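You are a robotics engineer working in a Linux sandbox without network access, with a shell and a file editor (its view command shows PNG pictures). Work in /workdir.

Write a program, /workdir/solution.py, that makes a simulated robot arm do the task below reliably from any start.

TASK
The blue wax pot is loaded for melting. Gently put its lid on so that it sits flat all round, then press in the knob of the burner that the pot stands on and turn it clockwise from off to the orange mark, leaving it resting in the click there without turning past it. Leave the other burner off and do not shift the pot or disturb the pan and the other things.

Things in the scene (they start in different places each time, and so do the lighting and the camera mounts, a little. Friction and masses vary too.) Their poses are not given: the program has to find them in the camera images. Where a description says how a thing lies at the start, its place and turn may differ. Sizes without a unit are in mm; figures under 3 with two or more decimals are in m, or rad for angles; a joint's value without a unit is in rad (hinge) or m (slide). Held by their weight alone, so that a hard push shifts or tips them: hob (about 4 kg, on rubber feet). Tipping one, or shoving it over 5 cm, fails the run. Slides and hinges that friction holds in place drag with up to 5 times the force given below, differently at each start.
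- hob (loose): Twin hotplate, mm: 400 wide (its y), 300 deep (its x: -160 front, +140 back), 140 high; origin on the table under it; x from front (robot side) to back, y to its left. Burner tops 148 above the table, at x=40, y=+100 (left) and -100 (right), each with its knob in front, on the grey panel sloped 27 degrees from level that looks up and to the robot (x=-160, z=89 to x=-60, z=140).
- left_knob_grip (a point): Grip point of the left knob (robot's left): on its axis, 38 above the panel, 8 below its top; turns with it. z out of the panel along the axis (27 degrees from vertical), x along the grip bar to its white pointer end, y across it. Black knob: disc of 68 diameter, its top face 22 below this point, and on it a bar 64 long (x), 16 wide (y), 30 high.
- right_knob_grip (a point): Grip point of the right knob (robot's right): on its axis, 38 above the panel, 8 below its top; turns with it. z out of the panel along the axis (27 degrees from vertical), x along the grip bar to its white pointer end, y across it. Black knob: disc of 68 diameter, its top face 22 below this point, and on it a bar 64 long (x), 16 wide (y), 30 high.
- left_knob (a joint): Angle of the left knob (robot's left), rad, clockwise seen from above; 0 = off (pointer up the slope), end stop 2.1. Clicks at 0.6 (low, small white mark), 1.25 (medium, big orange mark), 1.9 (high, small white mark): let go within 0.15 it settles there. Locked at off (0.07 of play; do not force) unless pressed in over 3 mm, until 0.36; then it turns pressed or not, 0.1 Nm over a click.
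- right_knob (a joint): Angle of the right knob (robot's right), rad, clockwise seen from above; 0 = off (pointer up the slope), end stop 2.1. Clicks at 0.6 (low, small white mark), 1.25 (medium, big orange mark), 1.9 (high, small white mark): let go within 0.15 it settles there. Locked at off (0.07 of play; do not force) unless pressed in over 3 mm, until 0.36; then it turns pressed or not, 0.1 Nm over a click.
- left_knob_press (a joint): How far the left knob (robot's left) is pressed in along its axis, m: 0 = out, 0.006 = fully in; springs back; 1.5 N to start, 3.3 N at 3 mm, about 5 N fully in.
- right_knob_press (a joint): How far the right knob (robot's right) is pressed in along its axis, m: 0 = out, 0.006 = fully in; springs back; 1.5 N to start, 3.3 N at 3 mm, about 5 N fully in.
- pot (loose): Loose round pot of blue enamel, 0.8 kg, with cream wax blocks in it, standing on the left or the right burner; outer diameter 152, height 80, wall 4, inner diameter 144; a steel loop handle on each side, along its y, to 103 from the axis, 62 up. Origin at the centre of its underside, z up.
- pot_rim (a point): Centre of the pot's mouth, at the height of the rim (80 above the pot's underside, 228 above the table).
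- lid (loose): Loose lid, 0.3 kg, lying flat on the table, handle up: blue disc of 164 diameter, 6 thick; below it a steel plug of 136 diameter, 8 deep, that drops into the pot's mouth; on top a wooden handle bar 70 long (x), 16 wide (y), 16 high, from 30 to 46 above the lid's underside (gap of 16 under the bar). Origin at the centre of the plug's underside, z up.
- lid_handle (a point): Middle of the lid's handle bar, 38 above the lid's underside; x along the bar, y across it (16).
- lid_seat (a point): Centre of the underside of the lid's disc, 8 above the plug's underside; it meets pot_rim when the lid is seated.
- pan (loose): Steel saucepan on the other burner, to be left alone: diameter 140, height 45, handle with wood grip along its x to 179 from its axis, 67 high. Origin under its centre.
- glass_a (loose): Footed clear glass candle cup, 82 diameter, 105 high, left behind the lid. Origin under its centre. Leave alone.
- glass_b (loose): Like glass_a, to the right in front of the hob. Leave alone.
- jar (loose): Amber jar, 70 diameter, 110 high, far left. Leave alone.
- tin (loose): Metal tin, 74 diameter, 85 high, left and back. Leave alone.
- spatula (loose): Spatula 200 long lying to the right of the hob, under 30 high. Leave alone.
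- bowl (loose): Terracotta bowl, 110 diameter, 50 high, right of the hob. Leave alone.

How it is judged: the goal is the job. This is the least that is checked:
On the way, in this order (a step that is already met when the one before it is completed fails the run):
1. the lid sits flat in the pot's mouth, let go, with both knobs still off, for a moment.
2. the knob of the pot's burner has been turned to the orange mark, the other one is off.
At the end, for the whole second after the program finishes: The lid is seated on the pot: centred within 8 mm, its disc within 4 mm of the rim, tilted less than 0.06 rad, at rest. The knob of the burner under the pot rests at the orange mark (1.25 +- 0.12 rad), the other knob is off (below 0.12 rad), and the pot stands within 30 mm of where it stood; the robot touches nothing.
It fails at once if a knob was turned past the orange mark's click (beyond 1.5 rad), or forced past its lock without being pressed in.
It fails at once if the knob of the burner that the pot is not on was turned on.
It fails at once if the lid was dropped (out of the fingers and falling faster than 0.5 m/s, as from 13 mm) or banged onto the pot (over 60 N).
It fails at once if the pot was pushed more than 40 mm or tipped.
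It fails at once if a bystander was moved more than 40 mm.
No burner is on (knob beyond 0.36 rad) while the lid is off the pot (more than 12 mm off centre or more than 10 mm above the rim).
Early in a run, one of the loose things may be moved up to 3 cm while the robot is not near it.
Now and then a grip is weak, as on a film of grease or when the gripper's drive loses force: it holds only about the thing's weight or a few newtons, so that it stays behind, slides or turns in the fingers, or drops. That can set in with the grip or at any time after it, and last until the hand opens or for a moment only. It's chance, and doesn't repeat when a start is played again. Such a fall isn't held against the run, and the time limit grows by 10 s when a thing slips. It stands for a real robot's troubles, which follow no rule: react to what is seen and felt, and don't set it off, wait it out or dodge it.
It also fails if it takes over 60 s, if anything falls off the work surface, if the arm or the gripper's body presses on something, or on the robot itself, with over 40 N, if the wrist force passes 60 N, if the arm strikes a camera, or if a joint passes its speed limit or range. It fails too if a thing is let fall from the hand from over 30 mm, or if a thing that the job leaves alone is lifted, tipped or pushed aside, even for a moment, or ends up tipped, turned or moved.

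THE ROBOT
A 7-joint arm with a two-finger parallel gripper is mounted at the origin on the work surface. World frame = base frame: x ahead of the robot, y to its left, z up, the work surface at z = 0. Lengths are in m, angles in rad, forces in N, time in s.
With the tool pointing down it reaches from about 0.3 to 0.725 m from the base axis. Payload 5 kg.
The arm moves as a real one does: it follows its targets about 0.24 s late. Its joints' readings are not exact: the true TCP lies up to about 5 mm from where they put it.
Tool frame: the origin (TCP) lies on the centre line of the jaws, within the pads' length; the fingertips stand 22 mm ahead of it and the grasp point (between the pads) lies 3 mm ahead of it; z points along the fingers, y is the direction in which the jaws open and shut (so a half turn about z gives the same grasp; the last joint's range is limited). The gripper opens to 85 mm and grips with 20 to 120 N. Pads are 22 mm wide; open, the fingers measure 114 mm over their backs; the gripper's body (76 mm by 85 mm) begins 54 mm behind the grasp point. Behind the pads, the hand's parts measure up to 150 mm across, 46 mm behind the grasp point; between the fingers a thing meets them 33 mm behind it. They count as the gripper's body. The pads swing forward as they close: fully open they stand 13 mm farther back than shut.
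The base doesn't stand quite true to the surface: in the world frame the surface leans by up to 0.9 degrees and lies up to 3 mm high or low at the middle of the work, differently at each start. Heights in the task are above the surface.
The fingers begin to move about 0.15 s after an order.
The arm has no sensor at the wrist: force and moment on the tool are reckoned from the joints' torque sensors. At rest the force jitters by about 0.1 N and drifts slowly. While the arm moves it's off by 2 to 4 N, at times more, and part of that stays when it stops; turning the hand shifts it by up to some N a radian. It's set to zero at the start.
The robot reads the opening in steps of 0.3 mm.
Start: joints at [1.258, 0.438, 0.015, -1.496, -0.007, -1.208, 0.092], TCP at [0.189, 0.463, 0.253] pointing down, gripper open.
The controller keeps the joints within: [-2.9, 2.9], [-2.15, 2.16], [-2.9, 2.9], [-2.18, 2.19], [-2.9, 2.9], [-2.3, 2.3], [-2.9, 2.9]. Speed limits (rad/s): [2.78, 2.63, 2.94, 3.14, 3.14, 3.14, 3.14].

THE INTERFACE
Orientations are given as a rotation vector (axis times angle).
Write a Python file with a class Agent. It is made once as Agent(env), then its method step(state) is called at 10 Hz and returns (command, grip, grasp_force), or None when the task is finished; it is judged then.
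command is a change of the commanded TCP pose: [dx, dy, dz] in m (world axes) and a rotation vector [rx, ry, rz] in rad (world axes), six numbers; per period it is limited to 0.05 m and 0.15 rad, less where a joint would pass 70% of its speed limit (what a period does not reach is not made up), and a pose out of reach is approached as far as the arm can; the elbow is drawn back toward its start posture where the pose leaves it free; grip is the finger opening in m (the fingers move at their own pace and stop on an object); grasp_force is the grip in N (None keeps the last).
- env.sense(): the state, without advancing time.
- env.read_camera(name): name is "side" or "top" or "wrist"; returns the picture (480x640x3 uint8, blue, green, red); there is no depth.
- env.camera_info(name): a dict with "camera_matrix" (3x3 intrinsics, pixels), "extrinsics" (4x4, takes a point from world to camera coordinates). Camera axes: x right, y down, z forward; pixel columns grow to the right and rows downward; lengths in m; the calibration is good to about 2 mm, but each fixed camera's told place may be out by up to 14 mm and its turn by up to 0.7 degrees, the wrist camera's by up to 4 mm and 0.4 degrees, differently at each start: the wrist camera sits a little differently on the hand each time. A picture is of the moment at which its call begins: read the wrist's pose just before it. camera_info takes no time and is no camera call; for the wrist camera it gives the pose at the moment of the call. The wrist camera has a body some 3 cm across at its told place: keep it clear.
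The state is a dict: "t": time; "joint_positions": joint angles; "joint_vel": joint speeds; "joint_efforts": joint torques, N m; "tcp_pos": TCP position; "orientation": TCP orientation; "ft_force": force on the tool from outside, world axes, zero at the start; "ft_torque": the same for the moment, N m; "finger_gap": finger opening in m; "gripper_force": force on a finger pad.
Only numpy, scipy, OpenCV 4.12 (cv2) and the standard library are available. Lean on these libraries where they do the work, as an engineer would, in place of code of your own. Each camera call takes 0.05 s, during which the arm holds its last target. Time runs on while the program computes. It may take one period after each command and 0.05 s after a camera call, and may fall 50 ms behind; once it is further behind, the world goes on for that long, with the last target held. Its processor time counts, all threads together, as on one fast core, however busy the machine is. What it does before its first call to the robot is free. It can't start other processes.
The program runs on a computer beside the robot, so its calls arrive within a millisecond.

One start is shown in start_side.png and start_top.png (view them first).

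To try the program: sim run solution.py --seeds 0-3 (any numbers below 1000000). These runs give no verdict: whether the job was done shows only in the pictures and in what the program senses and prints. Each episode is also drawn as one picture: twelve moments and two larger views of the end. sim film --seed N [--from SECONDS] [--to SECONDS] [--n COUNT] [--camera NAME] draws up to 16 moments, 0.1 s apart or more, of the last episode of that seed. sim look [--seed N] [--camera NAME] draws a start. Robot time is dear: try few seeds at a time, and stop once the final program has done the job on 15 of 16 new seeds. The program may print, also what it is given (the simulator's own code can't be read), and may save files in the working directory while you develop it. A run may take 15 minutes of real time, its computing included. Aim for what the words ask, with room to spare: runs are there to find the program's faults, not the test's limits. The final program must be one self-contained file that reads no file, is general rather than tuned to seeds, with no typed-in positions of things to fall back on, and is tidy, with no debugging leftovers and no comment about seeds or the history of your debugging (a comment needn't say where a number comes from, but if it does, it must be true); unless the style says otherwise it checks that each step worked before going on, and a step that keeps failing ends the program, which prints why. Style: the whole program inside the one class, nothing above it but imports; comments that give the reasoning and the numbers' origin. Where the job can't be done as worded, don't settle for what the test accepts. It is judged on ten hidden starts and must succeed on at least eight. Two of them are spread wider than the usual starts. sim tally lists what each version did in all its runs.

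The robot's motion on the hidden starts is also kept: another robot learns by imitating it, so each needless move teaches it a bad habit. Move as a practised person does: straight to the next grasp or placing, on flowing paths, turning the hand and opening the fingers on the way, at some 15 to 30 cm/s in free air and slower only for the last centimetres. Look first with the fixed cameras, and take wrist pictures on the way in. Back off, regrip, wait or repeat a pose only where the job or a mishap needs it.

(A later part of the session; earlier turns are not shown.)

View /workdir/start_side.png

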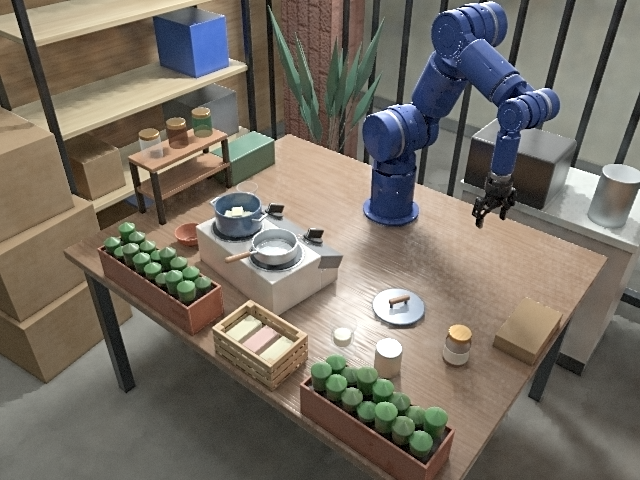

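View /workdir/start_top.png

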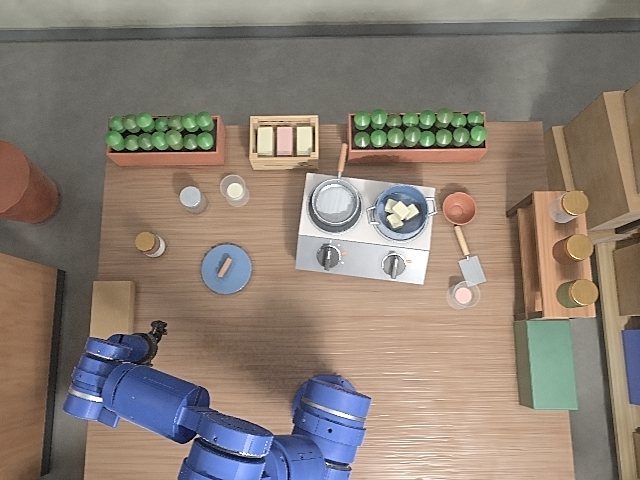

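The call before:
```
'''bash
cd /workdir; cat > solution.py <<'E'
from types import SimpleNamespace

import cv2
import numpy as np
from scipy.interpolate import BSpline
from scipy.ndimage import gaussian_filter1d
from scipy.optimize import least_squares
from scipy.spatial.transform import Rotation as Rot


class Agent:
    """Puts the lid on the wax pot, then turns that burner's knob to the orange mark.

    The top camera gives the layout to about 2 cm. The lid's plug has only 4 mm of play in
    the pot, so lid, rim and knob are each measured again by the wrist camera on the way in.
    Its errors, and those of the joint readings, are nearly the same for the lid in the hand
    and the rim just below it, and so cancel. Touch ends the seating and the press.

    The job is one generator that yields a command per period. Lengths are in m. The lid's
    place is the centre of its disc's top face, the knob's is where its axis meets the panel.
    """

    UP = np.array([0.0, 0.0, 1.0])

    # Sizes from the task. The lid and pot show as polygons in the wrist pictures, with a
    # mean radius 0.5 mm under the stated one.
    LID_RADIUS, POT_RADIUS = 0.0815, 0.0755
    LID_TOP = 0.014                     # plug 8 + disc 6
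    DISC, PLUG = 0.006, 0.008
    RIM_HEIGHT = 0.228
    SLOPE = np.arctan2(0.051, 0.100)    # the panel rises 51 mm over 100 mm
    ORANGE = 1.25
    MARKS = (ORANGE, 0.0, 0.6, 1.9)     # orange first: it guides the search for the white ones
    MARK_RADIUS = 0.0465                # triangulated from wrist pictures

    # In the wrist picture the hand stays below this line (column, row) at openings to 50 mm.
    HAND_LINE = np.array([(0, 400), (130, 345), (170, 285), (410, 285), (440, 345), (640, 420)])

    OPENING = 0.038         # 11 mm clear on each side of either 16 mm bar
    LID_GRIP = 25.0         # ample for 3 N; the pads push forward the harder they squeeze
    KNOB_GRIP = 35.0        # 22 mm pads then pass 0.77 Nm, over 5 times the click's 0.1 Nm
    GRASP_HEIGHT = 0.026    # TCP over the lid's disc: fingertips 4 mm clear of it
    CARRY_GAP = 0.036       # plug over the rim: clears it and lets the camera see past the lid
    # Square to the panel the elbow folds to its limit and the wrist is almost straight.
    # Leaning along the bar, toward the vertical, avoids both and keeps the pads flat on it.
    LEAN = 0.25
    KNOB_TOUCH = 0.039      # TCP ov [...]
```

```text
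0.105 [ 0.596 -0.032  0.   ] -0.154 [ 0.6262 -0.135   0.228 ] [0.5217 0.315  0.014 ] -0.06 [-1.6  2.3 -2.5] True [0.5232 0.3165 0.006 ]
0.114 [ 0.596 -0.104  0.   ] 0.096 [ 0.6414 -0.1997  0.228 ] [0.4598 0.3556 0.014 ] -0.5 [-1.4 -1.9 -1.1] True [0.461  0.3572 0.006 ]
0.102 [ 0.588 -0.12   0.   ] -0.142 [ 0.6437 -0.0267  0.228 ] [0.5017 0.2123 0.014 ] -0.03 [-2.4  1.4  0. ] True [0.5031 0.2132 0.006 ]
0.099 [ 0.564 -0.008  0.   ] -0.103 [ 0.5955 -0.1056  0.228 ] [0.4951 0.3253 0.014 ] -0.69 [ 0.9  1.1 -2.7] True [0.4966 0.3268 0.006 ]
0.084 [ 0.548 -0.048  0.   ] -0.136 [ 0.5761 -0.1505  0.228 ] [0.4661 0.4045 0.014 ] 0.79 [0.9 0.9 2.4] True [0.4673 0.4063 0.006 ]
0.077 [0.572 0.04  0.   ] 0.136 [0.5981 0.1405 0.228 ] [0.4483 0.3945 0.014 ] 0.93 [3.3 1.7 1.5] True [0.4495 0.3963 0.006 ]
0.088 [ 0.532 -0.208  0.   ] -0.012 [ 0.5712 -0.1025  0.228 ] [0.5185 0.4176 0.014 ] 1.39 [ 0.2  1.9 -3.3] True [0.5198 0.4196 0.006 ]
0.083 [ 0.556 -0.192  0.   ] 0.118 [ 0.582 -0.088  0.228] [0.4964 0.4206 0.014 ] 0.62 [ 0.1 -0.2 -1.7] True [0.498  0.4227 0.006 ]
0.098 [ 0.564 -0.064  0.   ] 0.083 [0.5995 0.041  0.228 ] [0.4506 0.3774 0.014 ] -0.16 [-0.7 -0.7 -0.9] True [0.4516 0.379  0.006 ]
0.094 [ 0.596 -0.08   0.   ] -0.000 [ 0.636 -0.182  0.228] [0.5285 0.3233 0.014 ] 1.48 [-1.9 -1.6  1.1] True [0.5298 0.3248 0.006 ]
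0.114 [ 0.628 -0.04   0.   ] 0.078 [0.6601 0.0688 0.228 ] [0.593  0.3622 0.014 ] 0.52 [ 0.4  2.5 -1.5] True [0.5947 0.3637 0.006 ]
0.115 [ 0.556 -0.056  0.   ] 0.153 [0.5823 0.0469 0.228 ] [0.4752 0.39   0.014 ] 0.4 [-2.8  1.9  0.9] True [0.4766 0.3917 0.006 ]
1 0.002 False [0.5217 0.315  0.014 ] [-0.0573  0.      0.    ]
2 0.002 False [0.5217 0.315  0.014 ] [-0.0573  0.      0.    ]
3 0.002 False [0.5217 0.315  0.014 ] [-0.0573  0.      0.    ]
4 0.003 False [0.5217 0.315  0.014 ] [-0.0573  0.      0.    ]
5 0.024 True [0.5054 0.3105 0.0136] [-0.0709  0.0259  0.0179]
6 0.014 True [0.5052 0.3115 0.014 ] [-0.0729  0.0256  0.0162]
7 0.014 True [0.5052 0.3127 0.0141] [-0.0576  0.0146  0.0048]
8 0.014 True [0.5057 0.3134 0.0147] [-0.0568  0.0126  0.0078]
9 0.013 True [0.5063 0.3136 0.015 ] [-0.0533  0.014   0.0095]
10 0.012 True [0.5066 0.3137 0.0151] [-0.0534  0.0058  0.0075]
11 0.012 True [0.5067 0.3137 0.0153] [-0.0533  0.0122  0.0095]
12 0.011 True [0.5068 0.3136 0.0152] [-0.0534  0.002   0.0087]
13 0.010 True [0.5068 0.3135 0.0152] [-0.0534  0.0036  0.0104]
14 0.010 True [0.5069 0.3135 0.0151] [-0.0533  0.0083  0.0098]
15 0.010 True [0.5072 0.3133 0.015 ] [-0.0533  0.0139  0.0093]
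16 0.011 True [0.5081 0.3144 0.015 ] [-0.0533  0.0119  0.0099]
17 0.004 [ 0.0019 -0.0006  0.0259] [ 0.0124  0.0136 -0.9998] [ 0.6262 -0.135   0.228 ] []
18 0.006 [ 0.0019 -0.0005  0.0261] [ 0.0119  0.0091 -0.9999] [ 0.6262 -0.135   0.228 ] []
19 0.007 [ 0.0018 -0.0005  0.0261] [ 0.0116  0.0089 -0.9999] [ 0.6262 -0.135   0.228 ] []
20 0.008 [ 0.0019 -0.0005  0.0261] [ 0.0117  0.0081 -0.9999] [ 0.6262 -0.135   0.228 ] []
21 0.007 [ 0.0018 -0.0005  0.026 ] [ 0.0118  0.0086 -0.9999] [ 0.6262 -0.135   0.228 ] []
22 0.008 [ 0.0019 -0.0005  0.0261] [ 0.012   0.0093 -0.9999] [ 0.6262 -0.135   0.228 ] []
23 0.008 [ 0.0019 -0.0006  0.0261] [ 0.0151  0.0076 -0.9999] [ 0.6262 -0.135   0.228 ] []
24 0.007 [ 0.0019 -0.0007  0.026 ] [ 0.015   0.0045 -0.9999] [ 0.6262 -0.135   0.228 ] []
25 0.007 [ 0.0019 -0.0006  0.0261] [ 0.0134  0.0083 -0.9999] [ 0.6262 -0.135   0.228 ] []
26 0.017 [ 0.0018 -0.0006  0.0262] [ 0.0123  0.0081 -0.9999] [ 0.6262 -0.135   0.228 ] []
27 0.019 [ 0.0018 -0.0007  0.0261] [ 0.0139  0.0058 -0.9999] [ 0.6262 -0.135   0.228 ] []
28 0.033 [ 0.0018 -0.0007  0.0263] [ 0.011   0.0057 -0.9999] [ 0.6157 -0.1305  0.2263] [51]
29 0.031 [ 0.0018 -0.0006  0.0262] [ 0.0088  0.0069 -0.9999] [ 0.6162 -0.1321  0.2253] [51, 36]
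30 0.007 [ 0.0019 -0.0005  0.0263] [ 0.0101  0.0107 -0.9999] [ 0.6162 -0.1321  0.2253] [51, 36]
31 0.007 [ 0.002  -0.0006  0.0263] [ 0.0179  0.0086 -0.9998] [ 0.6162 -0.1321  0.2253] [51, 36]
32 0.007 [ 0.0018 -0.0007  0.0262] [ 0.0082  0.0053 -1.    ] [ 0.6162 -0.1321  0.2253] [51, 36]
35 0.010 [ 0.0007 -0.0008  0.026 ] [ 0.0531 -0.022  -0.9984] [ 0.6162 -0.1321  0.2253] [51, 36]
36 0.017 True [ 0.6107 -0.1355  0.2356] [ 0.0003  0.0648 -0.0117] [ 0.472  -0.1139  0.1145] -0.154 [] 
37 0.017 True [ 0.6108 -0.1355  0.2354] [ 0.0003  0.0602 -0.0072] [ 0.472  -0.1139  0.1145] -0.154 [] 
38 0.018 True [ 0.6107 -0.1354  0.2354] [ 0.0003  0.0617 -0.0065] [ 0.472  -0.1139  0.1145] -0.154 [] 
39 0.016 True [ 0.6103 -0.1351  0.2353] [ 0.0004  0.051  -0.0103] [ 0.472  -0.1139  0.1145] -0.154 [] 
40 0.018 True [ 0.6097 -0.1348  0.2348] [ 0.0005  0.039  -0.0095] [ 0.472  -0.1139  0.1145] -0.154 [] 
41 0.017 True [ 0.6105 -0.1349  0.2341] [ 0.0004  0.0669 -0.0023] [ 0.472  -0.1139  0.1145] -0.154 [] 
42 0.018 True [ 0.6107 -0.1349  0.2333] [ 0.0004  0.0838 -0.0011] [ 0.472  -0.1139  0.1145] -0.154 [] 
43 0.019 False [ 0.6107 -0.1349  0.2333] [ 0.0004  0.0838 -0.0011] [ 0.4663 -0.1124  0.1119] -0.153 [2] 
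44 0.020 False [ 0.6107 -0.1349  0.2333] [ 0.0004  0.0838 -0.0011] [ 0.466  -0.1124  0.113 ] -0.149 [2, 3] 
45 0.043 False [ 0.6107 -0.1349  0.2333] [ 0.0004  0.0838 -0.0011] [ 0.4659 -0.1123  0.1144] -0.15 [2, 3, 4] 0.020000000000000184
46 0.043 False [ 0.6107 -0.1349  0.2333] [ 0.0004  0.0838 -0.0011] [ 0.466  -0.1123  0.1145] -0.15 [2, 3, 4, 4] 0.020000000000000184
47 0.044 False [ 0.6107 -0.1349  0.2333] [ 0.0004  0.0838 -0.0011] [ 0.466  -0.1123  0.1148] -0.151 [2, 3, 4, 4, 4] 0.02500000000000019
48 0.045 False [ 0.6107 -0.1349  0.2333] [ 0.0004  0.0838 -0.0011] [ 0.4659 -0.1123  0.1155] -0.151 [3, 4, 4, 4, 4] 0.02500000000000019
49 0.043 False [ 0.6107 -0.1349  0.2333] [ 0.0004  0.0838 -0.0011] [ 0.4659 -0.1123  0.1159] -0.151 [4, 4, 4, 4, 4] 0.02500000000000019
50 0.043 False [ 0.6107 -0.1349  0.2333] [ 0.0004  0.0838 -0.0011] [ 0.466  -0.1124  0.116 ] -0.152 [4, 4, 4, 4, 4] 0.020000000000000184
1 0.027 True [0.4411 0.3922 0.0144] [0.9178 0.0002 0.0215]
2 0.013 True [0.4411 0.3922 0.0144] [0.9149 0.0014 0.0228]
3 0.012 True [0.4411 0.3922 0.0143] [0.9137 0.0013 0.0213]
4 0.013 True [0.4409 0.3925 0.0143] [0.9213 0.0002 0.0207]
5 0.014 True [0.4405 0.3932 0.0148] [ 0.9271 -0.0024  0.0243]
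6 0.014 True [0.4404 0.3939 0.015 ] [ 0.9206 -0.0031  0.0259]
7 0.015 True [0.4404 0.3947 0.015 ] [0.9262 0.0005 0.0224]
8 0.015 True [0.4405 0.3954 0.0148] [0.9251 0.0068 0.0176]
9 0.014 True [0.4405 0.3958 0.0149] [0.9224 0.0058 0.0115]
10 0.014 True [0.4406 0.396  0.0152] [ 0.9214 -0.0073  0.0153]
11 0.014 True [0.4408 0.3961 0.0151] [ 0.9214 -0.0108  0.0165]
12 0.013 True [0.4408 0.3961 0.015 ] [ 0.9214 -0.0111  0.0156]
13 0.011 True [0.4408 0.3961 0.015 ] [ 0.9214 -0.0107  0.0149]
14 0.008 True [0.4409 0.3961 0.015 ] [ 0.9214 -0.0098  0.0141]
15 0.011 True [0.441  0.3961 0.0148] [ 0.9214 -0.0077  0.0143]
16 0.016 True [0.4387 0.3978 0.0147] [ 0.9215 -0.0027  0.0139]
17 0.006 [ 0.0002 -0.0005  0.027 ] [-0.0021  0.0126 -0.9999] [0.5981 0.1405 0.228 ] []
18 0.008 [ 0.0002 -0.0002  0.0272] [-0.0033  0.0039 -1.    ] [0.5981 0.1405 0.228 ] []
19 0.023 [-0.0008 -0.0001  0.0371] [ 0.0199  0.0009 -0.9998] [0.5981 0.1405 0.228 ] []
20 0.003 [-0.0008 -0.0001  0.0371] [ 0.0199  0.0009 -0.9998] [0.5981 0.1405 0.228 ] []
21 0.003 [-0.0008 -0.0001  0.0371] [ 0.0199  0.0009 -0.9998] [0.5981 0.1405 0.228 ] []
22 0.003 [-0.0008 -0.0001  0.0371] [ 0.0199  0.0009 -0.9998] [0.5981 0.1405 0.228 ] []
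23 0.003 [-0.0008 -0.0001  0.0371] [ 0.0199  0.0009 -0.9998] [0.5981 0.1405 0.228 ] []
24 0.011 [-0.0008 -0.0001  0.0371] [ 0.0199  0.0009 -0.9998] [0.5981 0.1405 0.228 ] []
25 0.011 [-0.0008 -0.0001  0.0371] [ 0.0199  0.0009 -0.9998] [0.5981 0.1405 0.228 ] []
26 0.011 [-0.0008 -0.0001  0.0371] [ 0.0199  0.0009 -0.9998] [0.5981 0.1405 0.228 ] []
27 0.026 [-0.0008 -0.0001  0.0371] [ 0.0199  0.0009 -0.9998] [0.595  0.1451 0.2263] [48]
28 0.020 [-0.0008 -0.0001  0.0371] [ 0.0199  0.0009 -0.9998] [0.5952 0.1453 0.2266] [48, 49]
29 0.004 [-0.0008 -0.0001  0.0371] [ 0.0199  0.0009 -0.9998] [0.5952 0.1453 0.2266] [48, 49]
30 0.031 [0.0077 0.0025 0.079 ] [ 0.0133  0.0208 -0.9997] [0.5952 0.1453 0.2266] [48, 49]
31 0.023 [ 0.0003 -0.004   0.0756] [ 0.0111  0.0243 -0.9996] [0.5952 0.1453 0.2266] [48, 49]
32 0.014 [ 0.0008 -0.0067  0.0677] [ 0.0235  0.0018 -0.9997] [0.5952 0.1453 0.2266] [48, 49]
35 0.030 [ 0.0005 -0.0069  0.0237] [ 0.005   0.0172 -0.9998] [0.5952 0.1453 0.2266] [48, 49]
36 0.014 True [0.5913 0.1468 0.216 ] [-0.0001  0.0109  0.0166] [0.4495 0.1242 0.1145] 0.136 [] 
37 0.013 True [0.5913 0.1468 0.2158] [-0.0002  0.008   0.0183] [0.4495 0.1242 0.1145] 0.136 [] 
38 0.015 True [0.5917 0.1468 0.2146] [-0.0001  0.0133  0.02  ] [0.4495 0.1242 0.1145] 0.136 [] 
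39 0.016 True [0.5932 0.1468 0.2127] [-0.      0.0164  0.0259] [0.4495 0.1242 0.1145] 0.136 [] 
40 0.017 True [0.5965 0.1473 0.211 ] [0.0001 0.0235 0.0085] [0.4495 0.1242 0.1145] 0.136 [] 
41 0.017 True [0.6002 0.1469 0.2094] [-0.0001  0.0035  0.0176] [0.4495 0.1242 0.1145] 0.136 [] 
42 0.015 True [0.6056 0.147  0.2092] [0.0002 0.0329 0.0056] [0.4495 0.1242 0.1145] 0.136 [] 
43 0.022 False [0.6056 0.147  0.2092] [0.0002 0.0329 0.0056] [0.4508 0.1208 0.1143] 0.138 [3] 
44 0.015 False [0.6056 0.147  0.2092] [0.0002 0.0329 0.0056] [0.4505 0.1207 0.1147] 0.138 [3, 4] 
45 0.038 False [0.6056 0.147  0.2092] [0.0002 0.0329 0.0056] [0.4504 0.1207 0.1149] 0.137 [3, 4, 4] 0.010000000000000175
46 0.039 False [0.6056 0.147  0.2092] [0.0002 0.0329 0.0056] [0.4504 0.1208 0.115 ] 0.136 [3, 4, 4, 4] -0.009999999999999842
47 0.041 False [0.6056 0.147  0.2092] [0.0002 0.0329 0.0056] [0.4504 0.1208 0.115 ] 0.136 [3, 4, 4, 4, 4] 1.6653345369377348e-16
48 0.040 False [0.6056 0.147  0.2092] [0.0002 0.0329 0.0056] [0.4503 0.1208 0.115 ] 0.136 [4, 4, 4, 4, 4] 1.6653345369377348e-16
49 0.036 False [0.6056 0.147  0.2092] [0.0002 0.0329 0.0056] [0.4502 0.1209 0.1148] 0.135 [4, 4, 4, 4, 4] 0.0400000000000002
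50 0.036 False [0.6056 0.147  0.2092] [0.0002 0.0329 0.0056] [0.4501 0.121  0.1146] 0.135 [4, 4, 4, 4, 4] 0.0400000000000002
```

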